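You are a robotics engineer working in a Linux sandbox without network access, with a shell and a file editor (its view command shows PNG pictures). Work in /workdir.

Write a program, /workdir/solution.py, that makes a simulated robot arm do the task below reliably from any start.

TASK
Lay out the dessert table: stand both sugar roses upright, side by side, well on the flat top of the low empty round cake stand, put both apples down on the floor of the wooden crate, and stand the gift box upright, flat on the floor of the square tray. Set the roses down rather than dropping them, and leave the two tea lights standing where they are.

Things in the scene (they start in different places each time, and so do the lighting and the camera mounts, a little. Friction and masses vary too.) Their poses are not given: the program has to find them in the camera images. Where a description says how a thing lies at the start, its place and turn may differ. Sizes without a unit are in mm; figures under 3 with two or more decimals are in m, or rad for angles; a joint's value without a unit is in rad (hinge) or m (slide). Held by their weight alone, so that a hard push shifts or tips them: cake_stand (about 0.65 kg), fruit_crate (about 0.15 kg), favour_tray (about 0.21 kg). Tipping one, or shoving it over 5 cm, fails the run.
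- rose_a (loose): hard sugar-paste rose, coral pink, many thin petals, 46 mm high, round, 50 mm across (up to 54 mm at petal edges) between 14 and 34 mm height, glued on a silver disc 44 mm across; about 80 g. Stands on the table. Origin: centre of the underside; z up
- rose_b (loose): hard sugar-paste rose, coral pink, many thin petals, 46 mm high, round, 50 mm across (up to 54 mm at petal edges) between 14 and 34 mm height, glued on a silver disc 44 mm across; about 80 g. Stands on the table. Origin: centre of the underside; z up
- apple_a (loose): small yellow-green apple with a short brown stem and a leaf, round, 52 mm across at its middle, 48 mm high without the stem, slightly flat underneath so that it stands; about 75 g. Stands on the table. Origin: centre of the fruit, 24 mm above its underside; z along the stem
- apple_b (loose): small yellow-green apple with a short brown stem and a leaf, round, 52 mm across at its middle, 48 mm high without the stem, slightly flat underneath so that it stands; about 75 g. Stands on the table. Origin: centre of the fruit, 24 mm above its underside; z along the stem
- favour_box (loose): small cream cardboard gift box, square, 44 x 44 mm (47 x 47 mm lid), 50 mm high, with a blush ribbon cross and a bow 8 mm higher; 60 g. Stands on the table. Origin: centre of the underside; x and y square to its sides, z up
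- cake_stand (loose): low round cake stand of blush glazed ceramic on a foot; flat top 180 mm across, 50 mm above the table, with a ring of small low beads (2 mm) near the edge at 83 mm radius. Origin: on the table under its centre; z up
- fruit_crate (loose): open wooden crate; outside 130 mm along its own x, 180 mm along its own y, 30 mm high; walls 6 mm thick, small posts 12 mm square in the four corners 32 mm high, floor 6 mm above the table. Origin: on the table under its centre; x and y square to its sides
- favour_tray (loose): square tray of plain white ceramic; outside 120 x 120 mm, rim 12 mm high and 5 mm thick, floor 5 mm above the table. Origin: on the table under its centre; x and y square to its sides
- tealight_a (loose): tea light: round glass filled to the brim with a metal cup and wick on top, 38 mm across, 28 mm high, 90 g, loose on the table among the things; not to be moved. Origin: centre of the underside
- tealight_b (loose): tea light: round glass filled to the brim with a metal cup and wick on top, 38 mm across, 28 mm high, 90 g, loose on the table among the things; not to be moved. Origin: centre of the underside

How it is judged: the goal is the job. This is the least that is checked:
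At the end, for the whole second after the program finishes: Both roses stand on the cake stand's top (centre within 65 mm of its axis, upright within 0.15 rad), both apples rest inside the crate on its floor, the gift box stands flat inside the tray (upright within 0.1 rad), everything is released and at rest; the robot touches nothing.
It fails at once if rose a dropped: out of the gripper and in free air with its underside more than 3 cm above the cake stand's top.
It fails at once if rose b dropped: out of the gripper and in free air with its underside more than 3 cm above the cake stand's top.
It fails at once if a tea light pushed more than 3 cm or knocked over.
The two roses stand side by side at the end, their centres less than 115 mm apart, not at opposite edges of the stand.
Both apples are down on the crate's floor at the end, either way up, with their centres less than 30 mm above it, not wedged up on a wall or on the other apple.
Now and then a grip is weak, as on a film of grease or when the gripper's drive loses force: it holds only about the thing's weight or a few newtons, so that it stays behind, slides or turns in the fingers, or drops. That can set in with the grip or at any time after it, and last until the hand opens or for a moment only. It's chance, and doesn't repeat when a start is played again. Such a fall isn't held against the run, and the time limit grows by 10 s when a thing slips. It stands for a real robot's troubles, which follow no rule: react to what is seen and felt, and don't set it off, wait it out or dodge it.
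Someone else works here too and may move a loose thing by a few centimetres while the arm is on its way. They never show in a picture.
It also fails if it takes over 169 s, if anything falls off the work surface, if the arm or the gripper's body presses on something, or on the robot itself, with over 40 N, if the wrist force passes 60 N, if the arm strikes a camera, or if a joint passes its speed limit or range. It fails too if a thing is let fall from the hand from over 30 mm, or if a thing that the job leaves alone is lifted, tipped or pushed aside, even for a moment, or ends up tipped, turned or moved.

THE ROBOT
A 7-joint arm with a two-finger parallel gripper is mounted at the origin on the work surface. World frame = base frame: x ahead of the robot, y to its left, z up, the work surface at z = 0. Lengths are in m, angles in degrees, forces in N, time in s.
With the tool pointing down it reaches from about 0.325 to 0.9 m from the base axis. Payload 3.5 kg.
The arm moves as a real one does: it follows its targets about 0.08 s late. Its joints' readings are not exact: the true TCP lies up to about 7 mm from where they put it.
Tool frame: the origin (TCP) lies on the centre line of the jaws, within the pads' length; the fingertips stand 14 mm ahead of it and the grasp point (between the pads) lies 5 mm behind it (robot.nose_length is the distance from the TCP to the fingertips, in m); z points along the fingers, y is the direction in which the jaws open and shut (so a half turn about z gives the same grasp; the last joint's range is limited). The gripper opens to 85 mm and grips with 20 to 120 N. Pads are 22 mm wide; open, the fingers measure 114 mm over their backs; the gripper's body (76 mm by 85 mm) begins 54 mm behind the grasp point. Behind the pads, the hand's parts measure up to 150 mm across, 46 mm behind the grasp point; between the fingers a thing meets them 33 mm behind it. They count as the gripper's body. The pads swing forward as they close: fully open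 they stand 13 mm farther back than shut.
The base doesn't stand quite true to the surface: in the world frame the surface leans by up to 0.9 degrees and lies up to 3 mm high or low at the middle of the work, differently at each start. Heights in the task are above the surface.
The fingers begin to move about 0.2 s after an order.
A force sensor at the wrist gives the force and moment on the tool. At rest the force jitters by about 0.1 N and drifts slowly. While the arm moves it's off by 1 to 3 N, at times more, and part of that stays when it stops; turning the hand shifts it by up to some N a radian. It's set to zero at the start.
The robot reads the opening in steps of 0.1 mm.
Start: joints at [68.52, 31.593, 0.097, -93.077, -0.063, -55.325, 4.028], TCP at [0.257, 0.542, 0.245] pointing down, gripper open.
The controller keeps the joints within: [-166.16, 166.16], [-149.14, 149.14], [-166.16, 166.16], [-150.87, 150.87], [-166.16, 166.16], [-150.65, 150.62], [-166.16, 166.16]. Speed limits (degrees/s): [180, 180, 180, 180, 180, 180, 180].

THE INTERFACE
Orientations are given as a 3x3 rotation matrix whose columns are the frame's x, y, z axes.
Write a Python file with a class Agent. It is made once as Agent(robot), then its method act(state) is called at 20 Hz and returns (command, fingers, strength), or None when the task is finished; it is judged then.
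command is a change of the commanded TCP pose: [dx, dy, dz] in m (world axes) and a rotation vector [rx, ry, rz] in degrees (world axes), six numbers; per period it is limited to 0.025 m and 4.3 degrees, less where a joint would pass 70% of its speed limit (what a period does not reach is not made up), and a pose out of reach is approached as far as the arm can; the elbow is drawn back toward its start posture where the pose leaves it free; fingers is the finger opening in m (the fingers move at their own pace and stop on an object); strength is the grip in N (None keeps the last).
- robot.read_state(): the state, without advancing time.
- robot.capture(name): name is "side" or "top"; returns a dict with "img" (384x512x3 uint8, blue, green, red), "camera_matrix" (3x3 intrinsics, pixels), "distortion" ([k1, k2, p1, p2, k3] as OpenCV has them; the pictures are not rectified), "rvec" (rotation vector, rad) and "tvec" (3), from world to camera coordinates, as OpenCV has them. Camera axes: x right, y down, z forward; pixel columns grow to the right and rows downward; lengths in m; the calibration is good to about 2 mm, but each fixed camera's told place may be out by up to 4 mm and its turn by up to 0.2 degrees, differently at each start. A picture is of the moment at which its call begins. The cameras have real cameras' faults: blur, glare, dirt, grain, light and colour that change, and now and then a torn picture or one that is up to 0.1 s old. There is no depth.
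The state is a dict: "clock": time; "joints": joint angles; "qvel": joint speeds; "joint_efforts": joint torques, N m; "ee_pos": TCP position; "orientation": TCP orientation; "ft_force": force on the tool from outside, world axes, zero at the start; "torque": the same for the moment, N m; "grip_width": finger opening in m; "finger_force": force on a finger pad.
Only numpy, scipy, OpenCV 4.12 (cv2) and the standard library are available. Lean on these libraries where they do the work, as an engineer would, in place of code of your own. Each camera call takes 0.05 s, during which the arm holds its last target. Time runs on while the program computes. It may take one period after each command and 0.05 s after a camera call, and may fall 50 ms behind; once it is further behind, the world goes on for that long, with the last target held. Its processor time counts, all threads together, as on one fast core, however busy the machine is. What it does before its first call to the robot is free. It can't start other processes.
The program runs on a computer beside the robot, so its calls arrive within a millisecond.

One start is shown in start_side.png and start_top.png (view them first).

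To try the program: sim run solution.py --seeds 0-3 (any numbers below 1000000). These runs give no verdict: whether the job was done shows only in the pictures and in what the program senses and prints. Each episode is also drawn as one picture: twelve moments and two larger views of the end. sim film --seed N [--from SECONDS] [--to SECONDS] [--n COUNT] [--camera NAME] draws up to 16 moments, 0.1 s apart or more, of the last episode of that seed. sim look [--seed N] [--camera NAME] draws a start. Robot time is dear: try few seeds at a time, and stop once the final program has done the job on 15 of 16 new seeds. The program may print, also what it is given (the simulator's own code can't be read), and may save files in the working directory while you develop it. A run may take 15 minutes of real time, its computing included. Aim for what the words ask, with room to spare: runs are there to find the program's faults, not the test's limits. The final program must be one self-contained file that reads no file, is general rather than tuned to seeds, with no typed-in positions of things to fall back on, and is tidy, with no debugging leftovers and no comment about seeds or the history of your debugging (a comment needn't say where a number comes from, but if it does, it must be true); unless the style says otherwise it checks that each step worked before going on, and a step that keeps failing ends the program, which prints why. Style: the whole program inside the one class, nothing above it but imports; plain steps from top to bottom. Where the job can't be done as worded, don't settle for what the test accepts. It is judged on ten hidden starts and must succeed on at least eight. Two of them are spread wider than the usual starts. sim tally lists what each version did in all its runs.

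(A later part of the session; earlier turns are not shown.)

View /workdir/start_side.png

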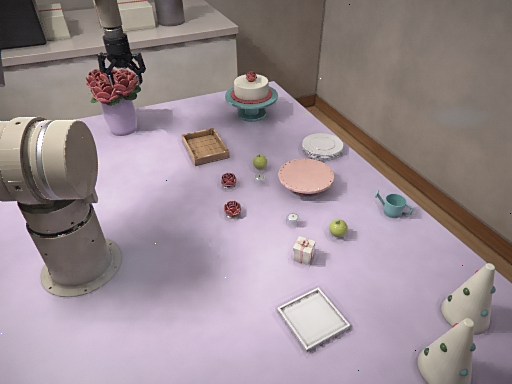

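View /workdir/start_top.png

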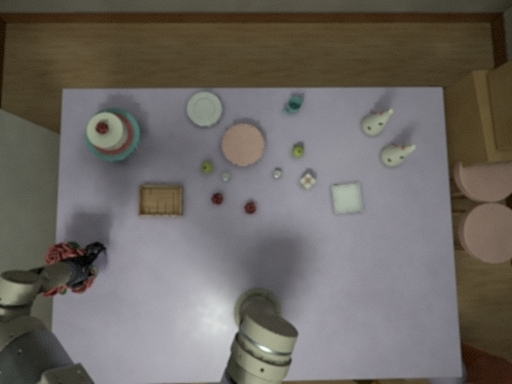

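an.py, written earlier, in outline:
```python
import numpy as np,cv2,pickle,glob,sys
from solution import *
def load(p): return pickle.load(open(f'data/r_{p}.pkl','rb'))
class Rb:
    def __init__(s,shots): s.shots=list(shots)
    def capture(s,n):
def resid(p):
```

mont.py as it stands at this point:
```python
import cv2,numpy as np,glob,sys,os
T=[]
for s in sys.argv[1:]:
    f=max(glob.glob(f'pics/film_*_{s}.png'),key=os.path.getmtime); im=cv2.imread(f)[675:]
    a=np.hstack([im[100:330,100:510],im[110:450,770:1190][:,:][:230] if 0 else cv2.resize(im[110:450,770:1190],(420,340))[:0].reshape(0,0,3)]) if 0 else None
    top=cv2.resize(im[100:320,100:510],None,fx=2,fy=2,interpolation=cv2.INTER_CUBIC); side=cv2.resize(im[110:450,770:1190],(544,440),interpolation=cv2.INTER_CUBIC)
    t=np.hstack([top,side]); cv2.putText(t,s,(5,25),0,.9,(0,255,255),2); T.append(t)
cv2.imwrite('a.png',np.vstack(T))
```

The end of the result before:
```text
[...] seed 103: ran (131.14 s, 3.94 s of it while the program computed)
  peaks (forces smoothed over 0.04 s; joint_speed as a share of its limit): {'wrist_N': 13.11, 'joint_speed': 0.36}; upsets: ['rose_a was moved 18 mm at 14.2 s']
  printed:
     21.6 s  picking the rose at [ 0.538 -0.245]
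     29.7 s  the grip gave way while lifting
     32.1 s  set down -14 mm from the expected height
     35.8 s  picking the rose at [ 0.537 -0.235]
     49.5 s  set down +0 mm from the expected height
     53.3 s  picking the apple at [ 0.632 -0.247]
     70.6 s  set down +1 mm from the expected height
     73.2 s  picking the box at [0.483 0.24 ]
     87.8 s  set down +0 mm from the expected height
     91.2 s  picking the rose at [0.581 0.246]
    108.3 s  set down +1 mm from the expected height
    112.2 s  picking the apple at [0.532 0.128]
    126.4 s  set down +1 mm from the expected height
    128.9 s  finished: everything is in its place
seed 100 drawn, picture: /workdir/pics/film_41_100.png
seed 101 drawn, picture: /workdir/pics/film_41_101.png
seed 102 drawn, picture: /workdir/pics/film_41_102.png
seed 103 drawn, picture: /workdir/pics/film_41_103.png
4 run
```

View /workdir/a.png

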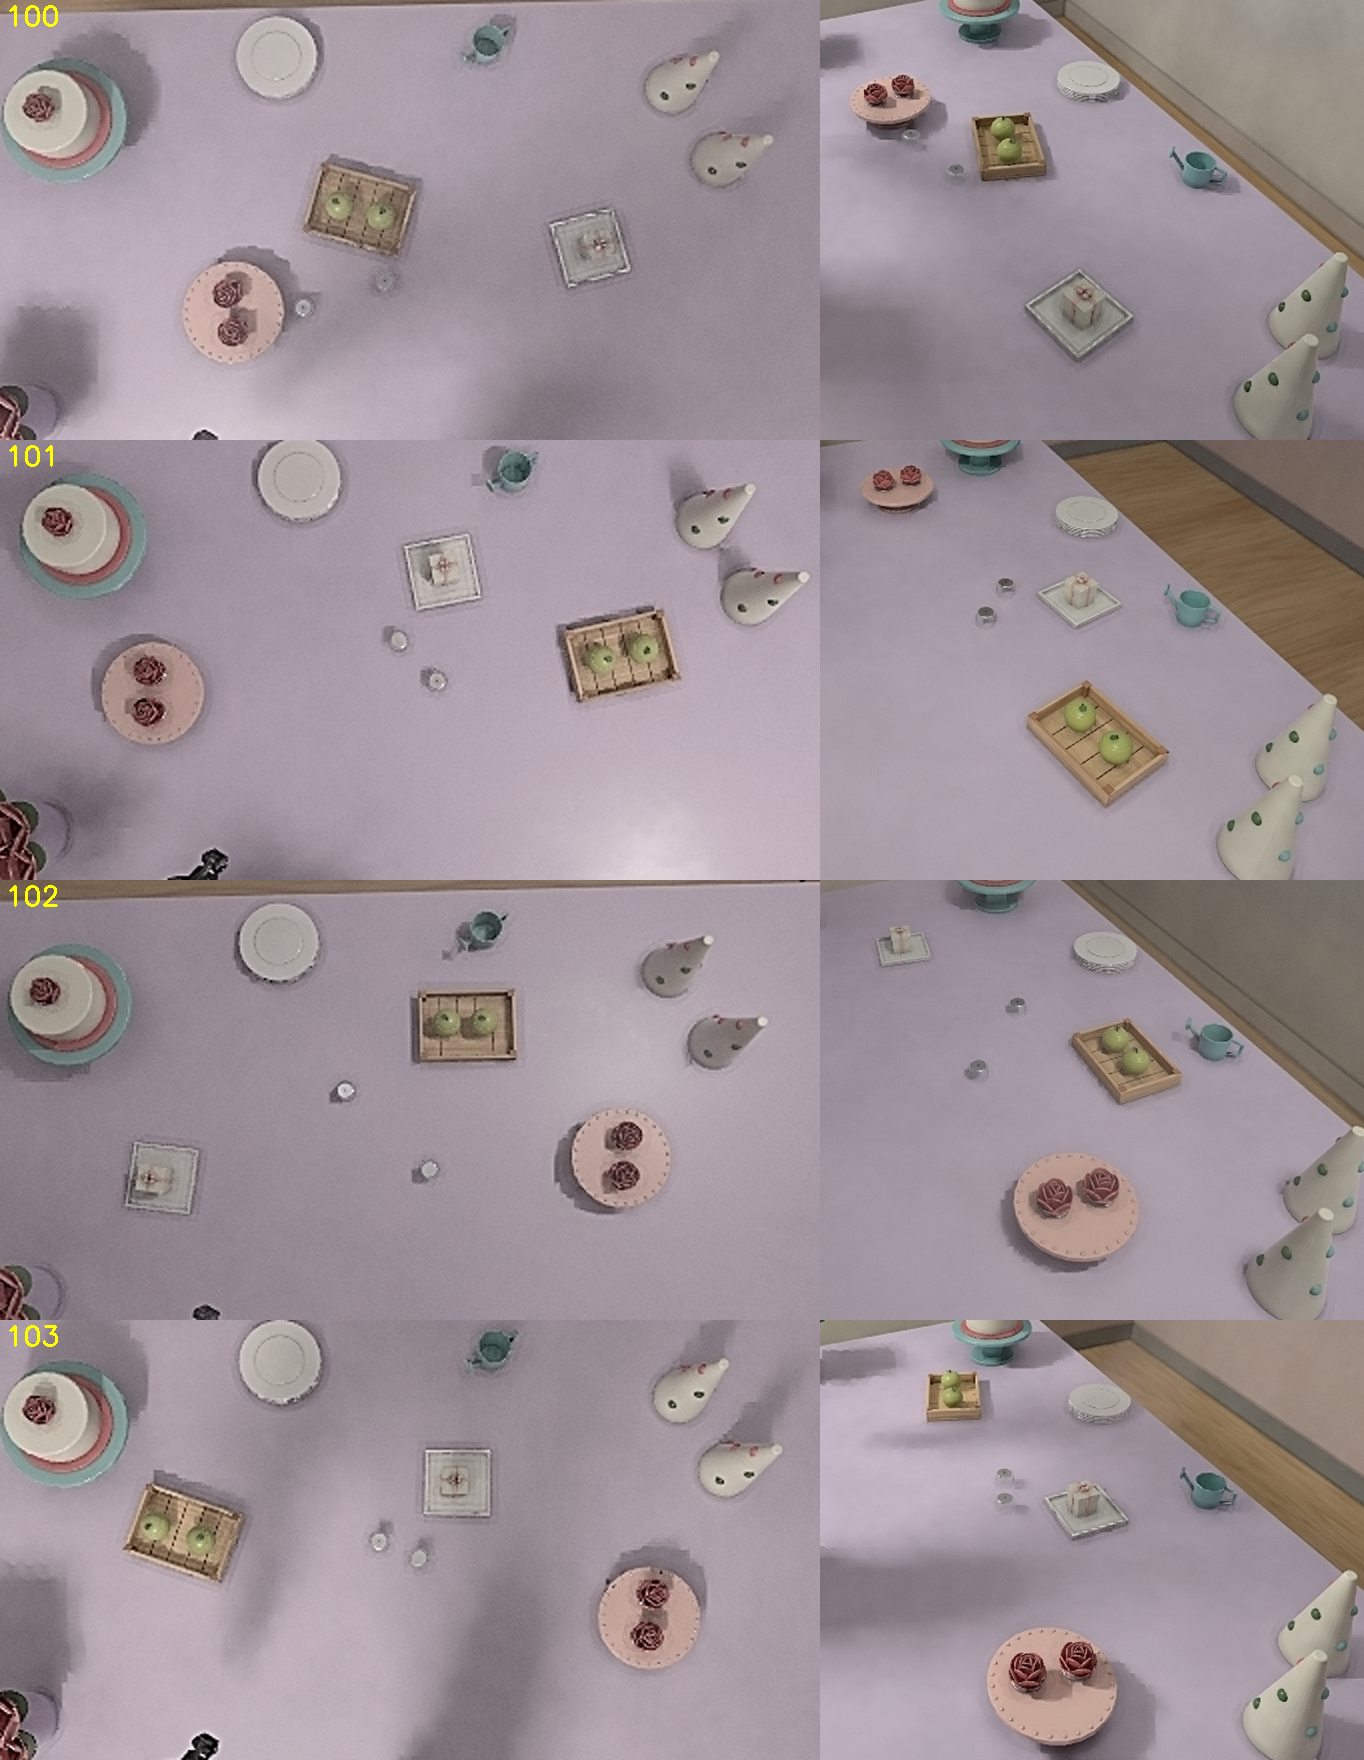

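```bash
cd /workdir; python3 - <<'E'
from an import *
for p in (572,10824,10825,23196,23197):
    log,shots,ev=load(p); o=[]
    for i,e in enumerate(ev):
        if e[1].startswith('set '):
            nx=[x for x in ev[i:] if x[1]=='survey'][0]
            d=min([t['xy']-e[2][:2] for t in nx[2] if t['kind'] in Agent.HOME],key=np.linalg.norm)
            o.append(round(float((d@Agent.turn(e[3][3])[:2,:2])[1]*1000),1))
    print(p,o)
E
sim run solution.py --seeds 104-107 | grep -v -e picking -e 'set down [-+][012] '| cut -c1-220; python3 mont.py 104 105 106 107
```

View /workdir/a.png

```text
572 [-2.1, -2.2, -2.8, -0.8, -2.5]
10824 [-5.7, -5.0]
10825 [-1.1, -1.5]
23196 [-2.9, -4.3, -0.9, -5.9, -0.7]
23197 [4.6, 6.1, 2.6, 3.1, 1.8]
seed 104: ran (112.09 s, 3.74 s of it while the program computed)
  peaks (forces smoothed over 0.04 s; joint_speed as a share of its limit): {'wrist_N': 10.91, 'joint_speed': 0.48}
  printed:
    110.0 s  finished: everything is in its place
seed 105: ran (108.59 s, 3.24 s of it while the program computed)
  peaks (forces smoothed over 0.04 s; joint_speed as a share of its limit): {'wrist_N': 12.97, 'joint_speed': 0.55}; upsets: ['rose_a was moved 29 mm at 18.8 s']
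  printed:
     67.8 s  set down -9 mm from the expected height
    106.6 s  finished: everything is in its place
seed 106: ran (114.12 s, 3.32 s of it while the program computed)
  peaks (forces smoothed over 0.04 s; joint_speed as a share of its limit): {'wrist_N': 12.99, 'joint_speed': 0.37}
  printed:
    112.0 s  finished: everything is in its place
seed 107: ran (114.82 s, 3.97 s of it while the program computed)
  peaks (forces smoothed over 0.04 s; joint_speed as a share of its limit): {'wrist_N': 12.04, 'joint_speed': 0.36}
  printed:
    112.7 s  finished: everything is in its place
seed 104 drawn, picture: /workdir/pics/film_45_104.png
seed 105 drawn, picture: /workdir/pics/film_45_105.png
seed 106 drawn, picture: /workdir/pics/film_45_106.png
seed 107 drawn, picture: /workdir/pics/film_45_107.png
4 run
```

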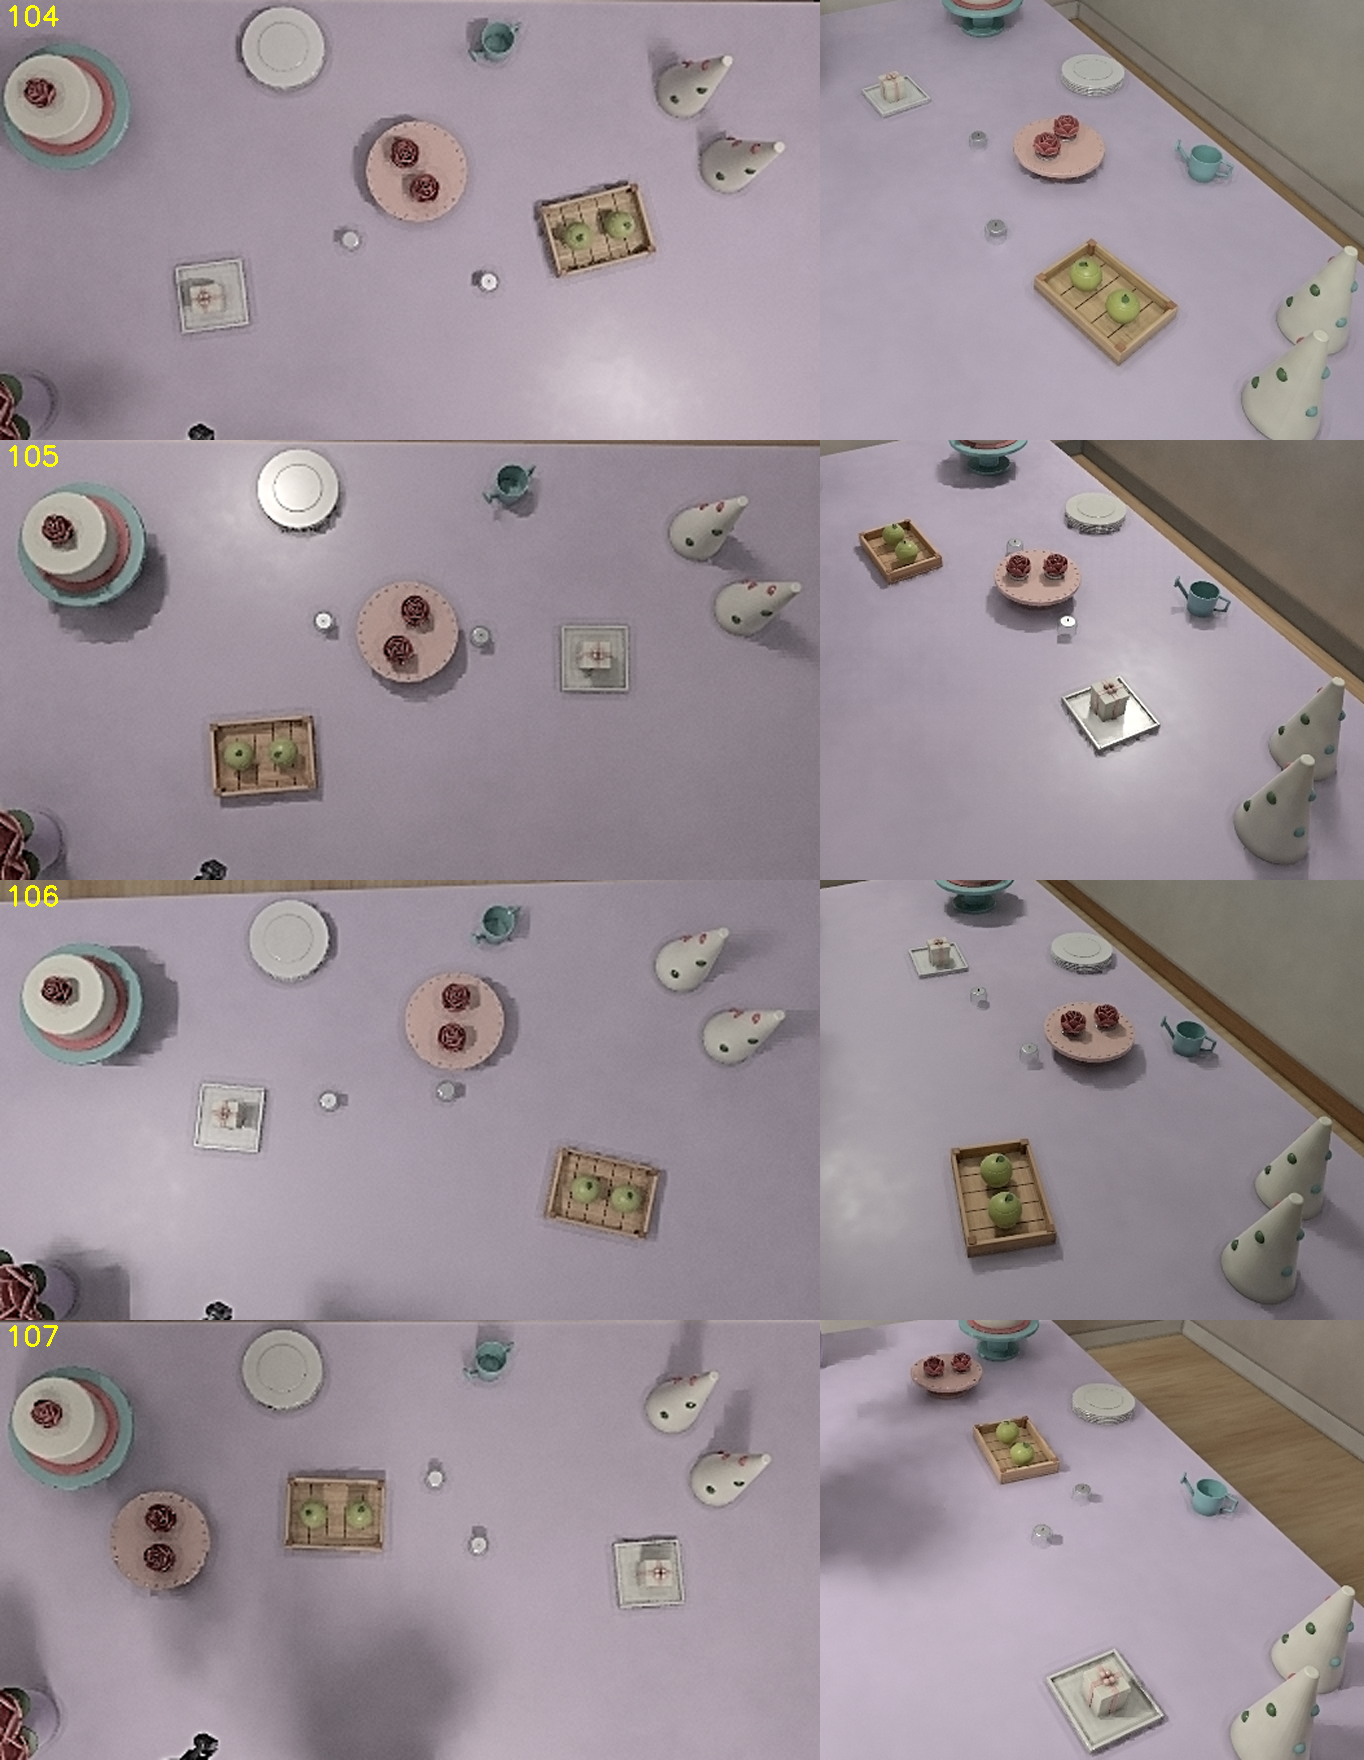

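```bash
cd /workdir; sim run solution.py --seeds 108-111 | grep -v -e picking -e 'set down [-+][012] '| cut -c1-220; python3 mont.py 108 109 110 111; cp a.png b.png; sim run solution.py --seeds 112-115 | grep -v -e picking -e 'set down [-+][012] '| cut -c1-220; python3 mont.py 112 113 114 115
```

View /workdir/b.png

View /workdir/a.png

```text
seed 108: ran (111.38 s, 4.23 s of it while the program computed)
  peaks (forces smoothed over 0.04 s; joint_speed as a share of its limit): {'wrist_N': 12.41, 'joint_speed': 0.37}; upsets: ['rose_a was moved 27 mm at 5.1 s']
  printed:
    109.0 s  finished: everything is in its place
seed 109: ran (113.78 s, 3.28 s of it while the program computed)
  peaks (forces smoothed over 0.04 s; joint_speed as a share of its limit): {'wrist_N': 12.33, 'joint_speed': 0.36}
  printed:
    111.7 s  finished: everything is in its place
seed 110: ran (111.37 s, 4.08 s of it while the program computed)
  peaks (forces smoothed over 0.04 s; joint_speed as a share of its limit): {'wrist_N': 17.68, 'joint_speed': 0.42}
  printed:
    109.1 s  finished: everything is in its place
seed 111: ran (110.25 s, 3.95 s of it while the program computed)
  peaks (forces smoothed over 0.04 s; joint_speed as a share of its limit): {'wrist_N': 14.8, 'joint_speed': 0.53}
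  printed:
    108.1 s  finished: everything is in its place
seed 108 drawn, picture: /workdir/pics/film_49_108.png
seed 109 drawn, picture: /workdir/pics/film_49_109.png
seed 110 drawn, picture: /workdir/pics/film_49_110.png
seed 111 drawn, picture: /workdir/pics/film_49_111.png
4 run
seed 112: ran (114.97 s, 4.27 s of it while the program computed)
  peaks (forces smoothed over 0.04 s; joint_speed as a share of its limit): {'wrist_N': 12.03, 'joint_speed': 0.38}
  printed:
    112.8 s  finished: everything is in its place
seed 113: ran (112.57 s, 3.47 s of it while the program computed)
  peaks (forces smoothed over 0.04 s; joint_speed as a share of its limit): {'wrist_N': 14.63, 'joint_speed': 0.37}
  printed:
     51.3 s  set down -7 mm from the expected height
    110.4 s  finished: everything is in its place
seed 114: ran (127.01 s, 4.26 s of it while the program computed)
  peaks (forces smoothed over 0.04 s; joint_speed as a share of its limit): {'wrist_N': 16.63, 'joint_speed': 0.41}
  printed:
    101.3 s  the grip gave way while carrying
    106.1 s  set down -8 mm from the expected height
    125.0 s  finished: everything is in its place
seed 115: ran (118.23 s, 4.03 s of it while the program computed)
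  peaks (forces smoothed over 0.04 s; joint_speed as a share of its limit): {'wrist_N': 12.31, 'joint_speed': 0.37}
  printed:
    115.7 s  finished: everything is in its place
seed 112 drawn, picture: /workdir/pics/film_53_112.png
seed 113 drawn, picture: /workdir/pics/film_53_113.png
seed 114 drawn, picture: /workdir/pics/film_53_114.png
seed 115 drawn, picture: /workdir/pics/film_53_115.png
4 run
```

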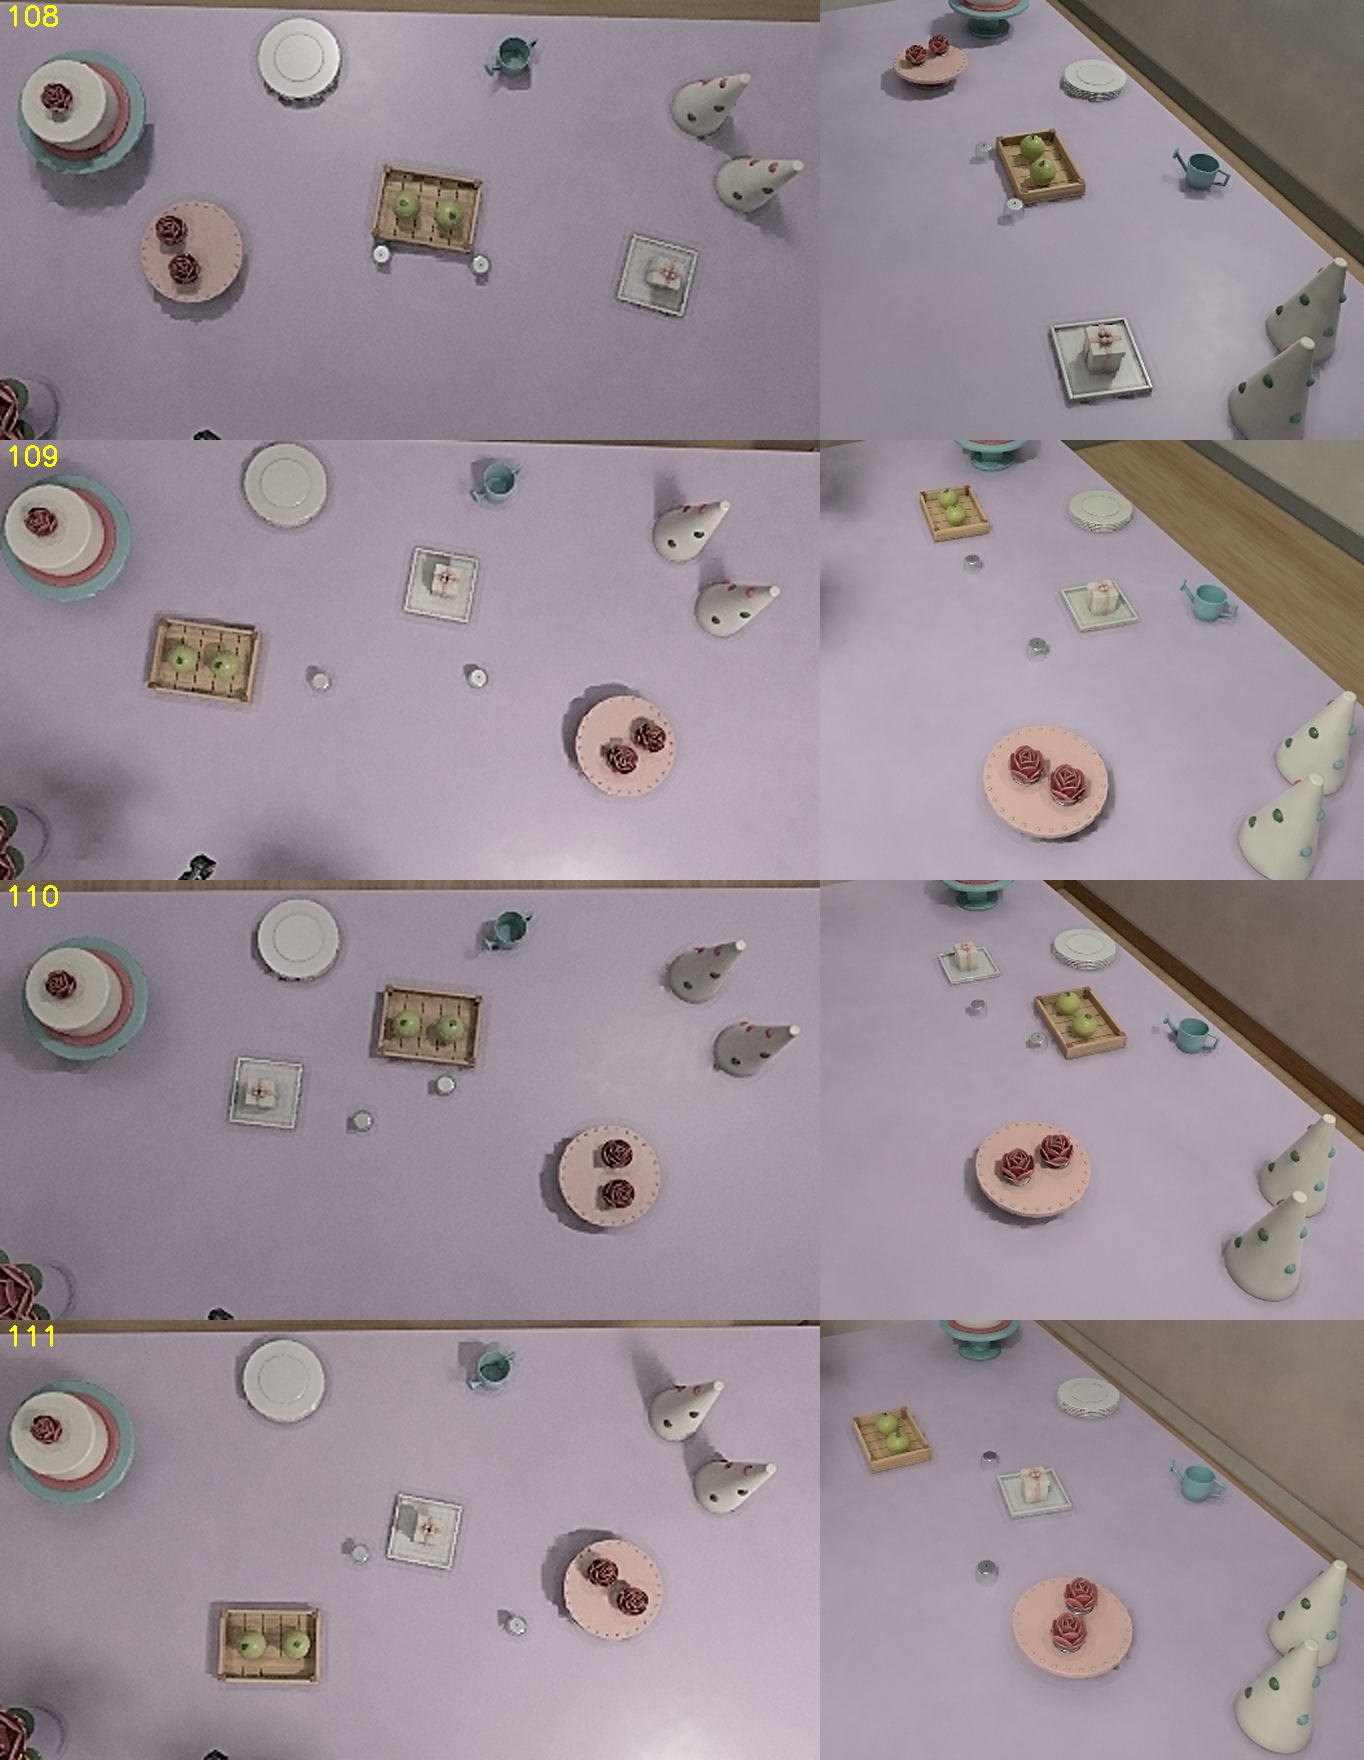

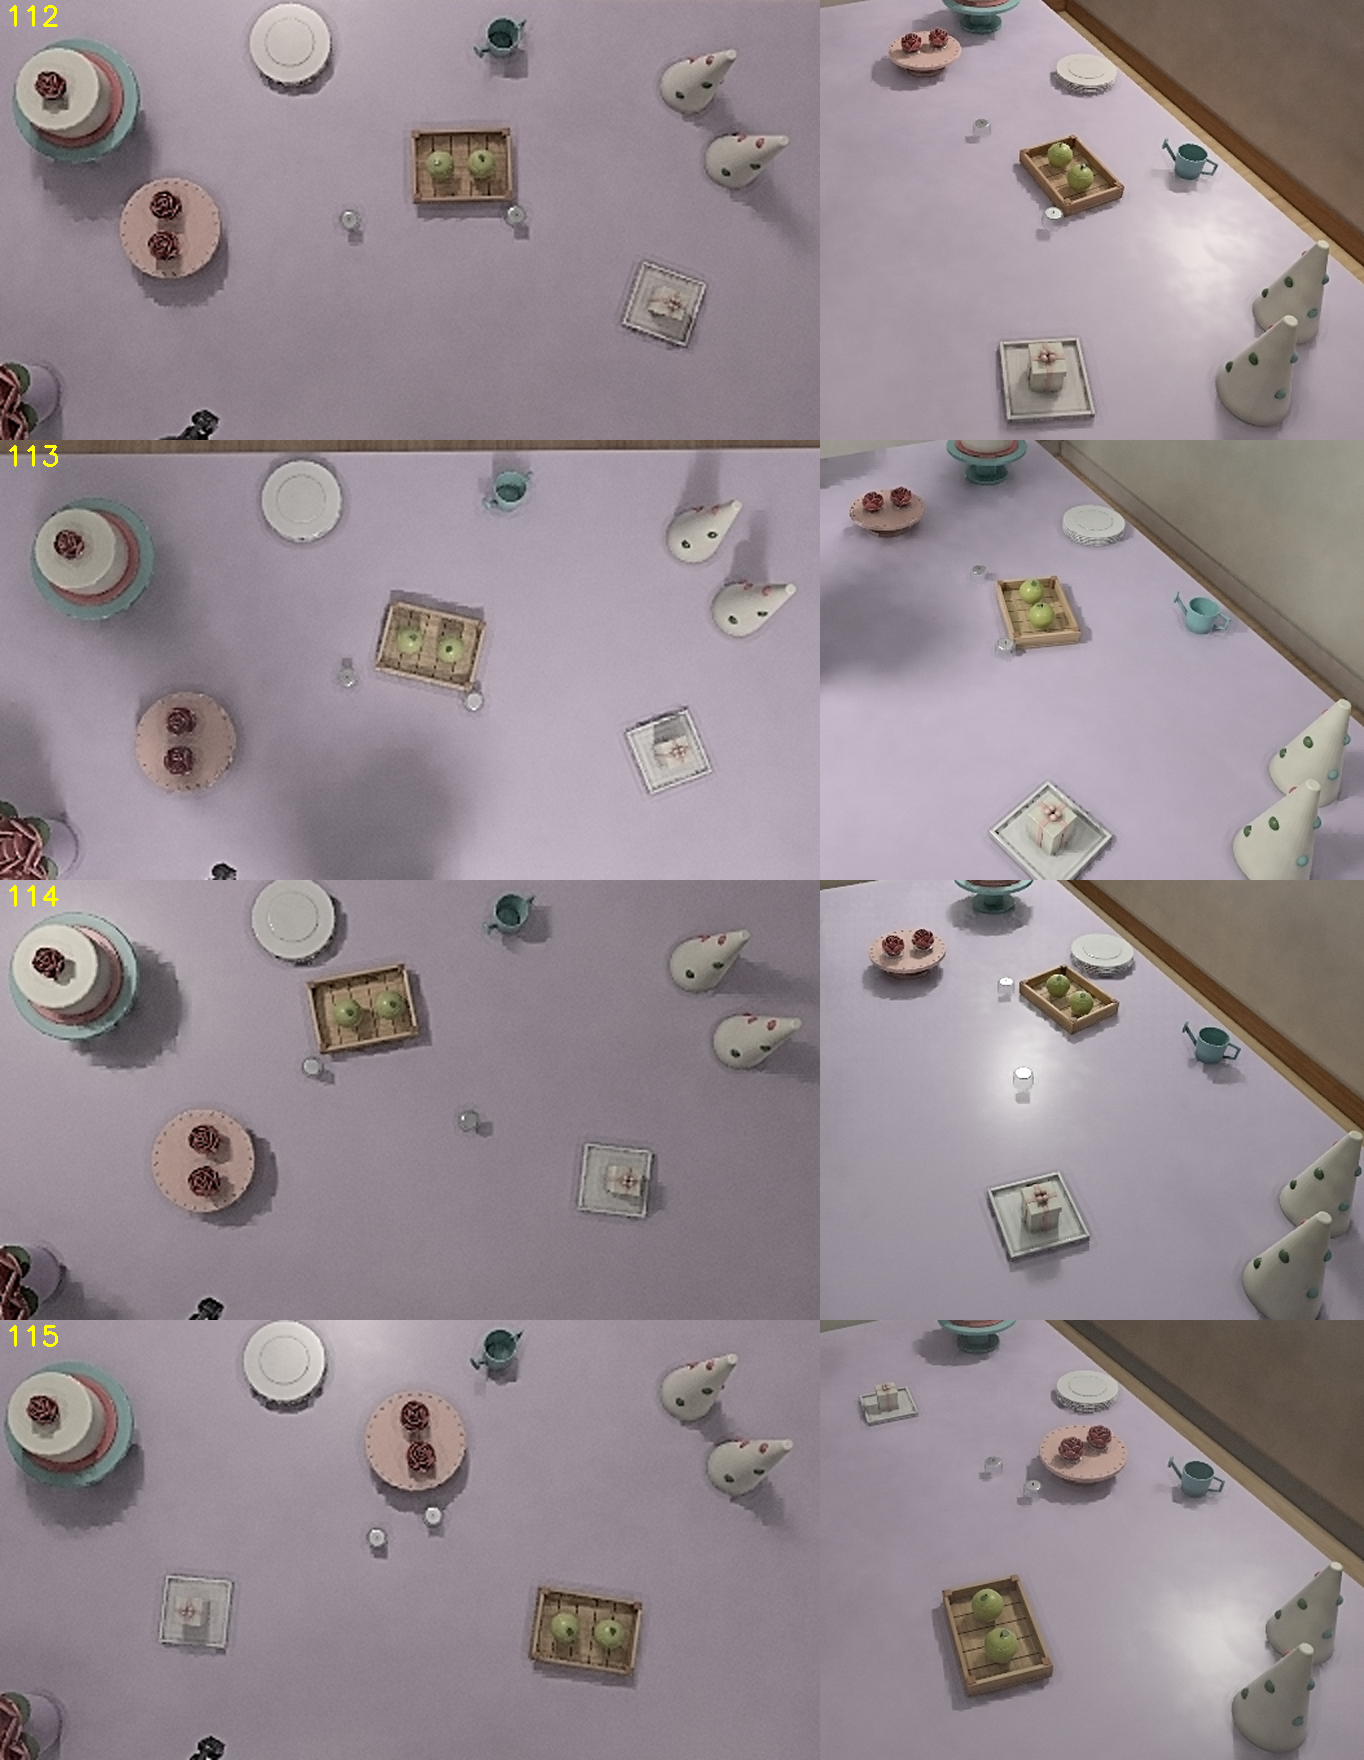

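```bash
cd /workdir; sed -n '420,$p' solution.py | head -150; grep -n -i -e seed -e debug -e 'open(' solution.py; sim tally solution.py; mkdir -p dev; mv an*.py t?.py v?.py per.py cap.py exp.py hook.py drop.py noprobe.py stop.py dev.py mont.py o.txt a.png b.png e4*.png m?.png *f.png dev/; rm -rf data __pycache__; ls
```

```text
            yield from self.wait(.2)
            goal, rotation = self.target.pose, Rotation.from_matrix(self.state["orientation"])
            offset = np.linalg.norm(self.state["ee_pos"] - goal[:3])
            if self.bumped() or offset < .0035 and (rotation * self.target.rotation.inv()).magnitude() < .015:
                return
            self.target = Record(pose=np.r_[self.state["ee_pos"], goal[3]], rotation=rotation)
            yield from self.move([(goal, self.LIFT)], self.bumped)
        raise self.Failure("the arm does not reach its target")

    def lower(self, z, speed, stop=lambda: False):
        """Go down to z, or until something pushes back. True on contact, which is eased at once."""
        forces = []
        for _ in range(4):
            yield from self.wait(self.PERIOD)
            forces.append(self.state["ft_force"])
        free = np.mean(forces[1:], axis=0)

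        def pushed():
            return np.linalg.norm(self.state["ft_force"] - free) > 4 or self.bumped()

        yield from self.move([(self.at_height(z), speed)], lambda: pushed() or stop(), smooth=3)
        for _ in range(3):
            if pushed():
                yield self.command(self.at_height(self.state["ee_pos"][2]))
                return True
            yield from self.wait(self.PERIOD)
        return False

    def set_fingers(self, opening):
        """Order an opening and wait until the fingers have stopped."""
        self.fingers = opening
        yield from self.wait(.3)
        for _ in range(15):
            before = self.state["grip_width"]
            yield from self.wait(.1)
            if abs(self.state["grip_width"] - before) < .0003:
                return

    # ------------------------------------------------------------------- vision

    def survey(self):
        """Locate everything, chiefly in the top camera. Returns the kind that was not found, if any."""
        view = self.photograph("top", 5)
        self.side_view = self.photograph("side", 3)
        rest = copy(view)
        for rose in self.detect(view, {"rose": 2}, [], ["table"]):
            rest.tint = self.without(rest, rose)
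        containers = []
        for kind in ("crate", "stand", "tray"):
            containers += self.detect(rest, {kind: 1}, containers, ["table"])
            rest.tint = self.without(rest, containers[-1])
        goods = [t for t in self.detect(view, self.COUNT, containers, self.FLOOR) if t.score > self.SURE]
        unseen = {kind: count - sum(t.kind == kind for t in goods) for kind, count in self.COUNT.items()}
        goods += self.detect(self.side_view, unseen, containers + goods, self.FLOOR)
        for thing in containers + goods:
            if thing.score < (.35 if thing.kind in self.FLOOR else self.SURE):
                return thing.kind
        for thing in goods:
            rest.tint = self.without(rest, thing)
        lights = self.detect(rest, {"tealight": 5}, containers + goods, ["table"])
        self.things = containers + goods + lights[:2] + [t for t in lights[2:] if t.score > .5]
        self.average_cameras()
        return None

    def detect(self, view, counts, found, supports):
        """The best matches for so many things of each kind, no two in the same place, best first."""
        candidates = [thing for kind, count in counts.items() if count for support in supports
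                      for thing in self.candidates(view, kind, found, support)]
        chosen = []
        for thing in sorted(candidates, key=lambda t: -t.score):
            wanted = sum(t.kind == thing.kind for t in chosen) < counts[thing.kind]
            if wanted and all(np.linalg.norm(thing.xy - t.xy) > .035 for t in chosen):
                yaws = thing.yaw + (np.arange(-12, 13, 3) if thing.kind in self.SYMMETRY else np.zeros(1))
                step = .002 if thing.kind in self.FLOOR else .001
                grid, score, yaw = self.match(view, thing.kind, thing.support, thing.xy, .008, yaws, step)
                best = score.argmax()
                thing.xy, thing.yaw = grid[best], yaw[best]
                chosen.append(thing)
        return chosen

    def candidates(self, view, kind, found, support):
        """The likeliest places for one kind of thing on one support."""
        containers = {t.kind: t for t in found if t.kind in self.FLOOR}
        yaws = np.arange(0, self.SYMMETRY.get(kind, 1), 15)
        if support == "table":
            grid, score, yaw = self.match(view, kind, support, np.array([.54, 0]), (.31, .6), yaws, .004)
            radius = np.linalg.norm(grid, axis=1)
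            possible = (radius > self.REACH[0]) & (radius < self.REACH[1])
            for container in containers.values():
                possible &= ~self.inside(container, grid, .008)
            if kind in self.FLOOR and self.things:
                possible &= np.linalg.norm(grid - self.find(kind)[0].xy, axis=1) < .1
        else:
            grid, score, yaw = self.match(view, kind, support, containers[support].xy, .11, yaws, .004)
            possible = self.inside(containers[support], grid, -.008)
        if support in self.served and support == self.HOME.get(kind):
            score += .15  # expected there, and fainter against its container than against the table
        for other in found:
            if other.kind not in self.FLOOR:
                possible &= np.linalg.norm(grid - other.xy, axis=1) > .035
        for _ in range(6):
            best = np.argmax(np.where(possible, score, -1))
            yield Record(kind=kind, support=support, xy=grid[best], yaw=yaw[best], score=score[best])
            possible &= np.linalg.norm(grid - grid[best], axis=1) > .035

    def average_cameras(self):
        """Meet the side camera halfway across its line of sight, which halves the mounts' errors."""
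        shifts = []
        for thing in self.find("rose") + self.find("apple"):
            grid, score, _ = self.match(self.side_view, thing.kind, thing.support, thing.xy, .02, [0], .002)
            if score.max() > .6:
                across = self.turn(self.bearing(thing.xy - self.side_view.eye[:2]))[:2, 1]
                shifts.append(across * (across @ (grid[score.argmax()] - thing.xy)))
        for thing in self.things:
            thing.xy = thing.xy + (np.median(shifts, axis=0) / 2 if shifts else 0)

    def disturbed(self, thing):
        """Whether the side camera shows this thing or a neighbour away from where it was surveyed."""
        view = self.photograph("side", 2)
        for other in self.things:
            if np.linalg.norm(other.xy - thing.xy) < (.17 if other.kind in self.FLOOR else .12):
                shift = self.displacement(view, other)
                if shift is not None and shift.any():
                    return True
                if shift is None and other is thing and not self.alarms:
                    return True
        return False

    def displacement(self, view, thing):
        """How far the thing has moved since the survey, as the side camera sees it; None if unclear."""
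        step, span = .003, np.array([20, 20])
        body = self.parts(thing.kind)[0][1] @ self.turn(thing.yaw).T + self.base(thing)
        centre = body.mean(0)
        half = np.full(2, int(.15 / step) if thing.kind in self.FLOOR else int(.08 / step))
        tips = self.block(56, 84, -30) if self.fingers == 0 else self.block(26, 116, -6)
        hand = np.vstack([tips, self.block(80, 150, 50, 300)])
        hand = hand @ self.turn(self.target.pose[3]).T + self.state["ee_pos"]
        outline = cv2.dilate(self.silhouette(view, body, centre, half, step), np.ones((7, 7)))
        weight = outline * (1 - self.silhouette(view, hand, centre, half, step))
        if weight.sum() < .3 * outline.sum():
            return None
        before = self.rectify(self.side_view, centre, half + span, step)
        score = self.correlate(before, self.rectify(view, centre, half, step), weight)
        unmoved = score[span[1] - 1:span[1] + 2, span[0] - 1:span[0] + 2].max()
        shift = (span - cv2.minMaxLoc(score)[3]) * step
        if score.max() > max(.6, unmoved + .08):
            return shift
        return np.zeros(2) if unmoved > .45 else None

    def photograph(self, name, count):
version 1, cap.py: 4 runs, on seeds 0-3; peak wrist force 0 N, highest fall 0 mm, largest shift of a thing to be left alone 0 mm
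version 2, exp.py: 2 runs, on seeds 2,5; peak wrist force 27 N, highest fall 0 mm, largest shift of a thing to be left alone 0 mm
version 3, cap.py: 11 runs, on seeds 4,6-15; peak wrist force 0 N, highest fall 0 mm, largest shift of a thing to be left alone 0 mm
version 4, dev.py: 2 runs, on seeds 0-1; peak wrist force 10 N, highest fall 0 mm, largest shift of a thing to be left alone 0 mm
version 5, dev.py: 2 runs, on seeds 0-1; peak wrist force 10 N, highest fall 0 mm, largest shift of a thing to be left alone 0 mm
version 6, dev.py: 8 runs, on seeds 2-9; peak wrist force 14 N, highest fall 0 mm, largest shift of a thing to be left alone 0 mm
version 7, dev.py: 2 runs, on seeds 10-11; peak wrist force 61 N, highest fall 44 mm, largest shift of a thing to be left alone 6 mm
version 8, dev.py: 3 runs, on seeds 3,8-9; peak wrist force 12 N, highest fall 0 mm, largest shift of a thing to be left alone 0 mm
version 9, dev.py: 2 runs, on seeds 11-12; peak wrist force 18 N, highest fall 87 mm, largest shift of a thing to be left alone 0 mm
version 10, dev.py: 1 runs, on seeds 9; peak wrist force 2 N, highest fall 0 mm, largest shift of a thing to be left alone 0 mm
version 11, solution.py as it stands: 16 runs, on seeds 100-115; peak wrist force 18 N, highest fall 0 mm, largest shift of a thing to be left alone 0 mm
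dev
pics
solution.py
start_side.png
start_top.png
```

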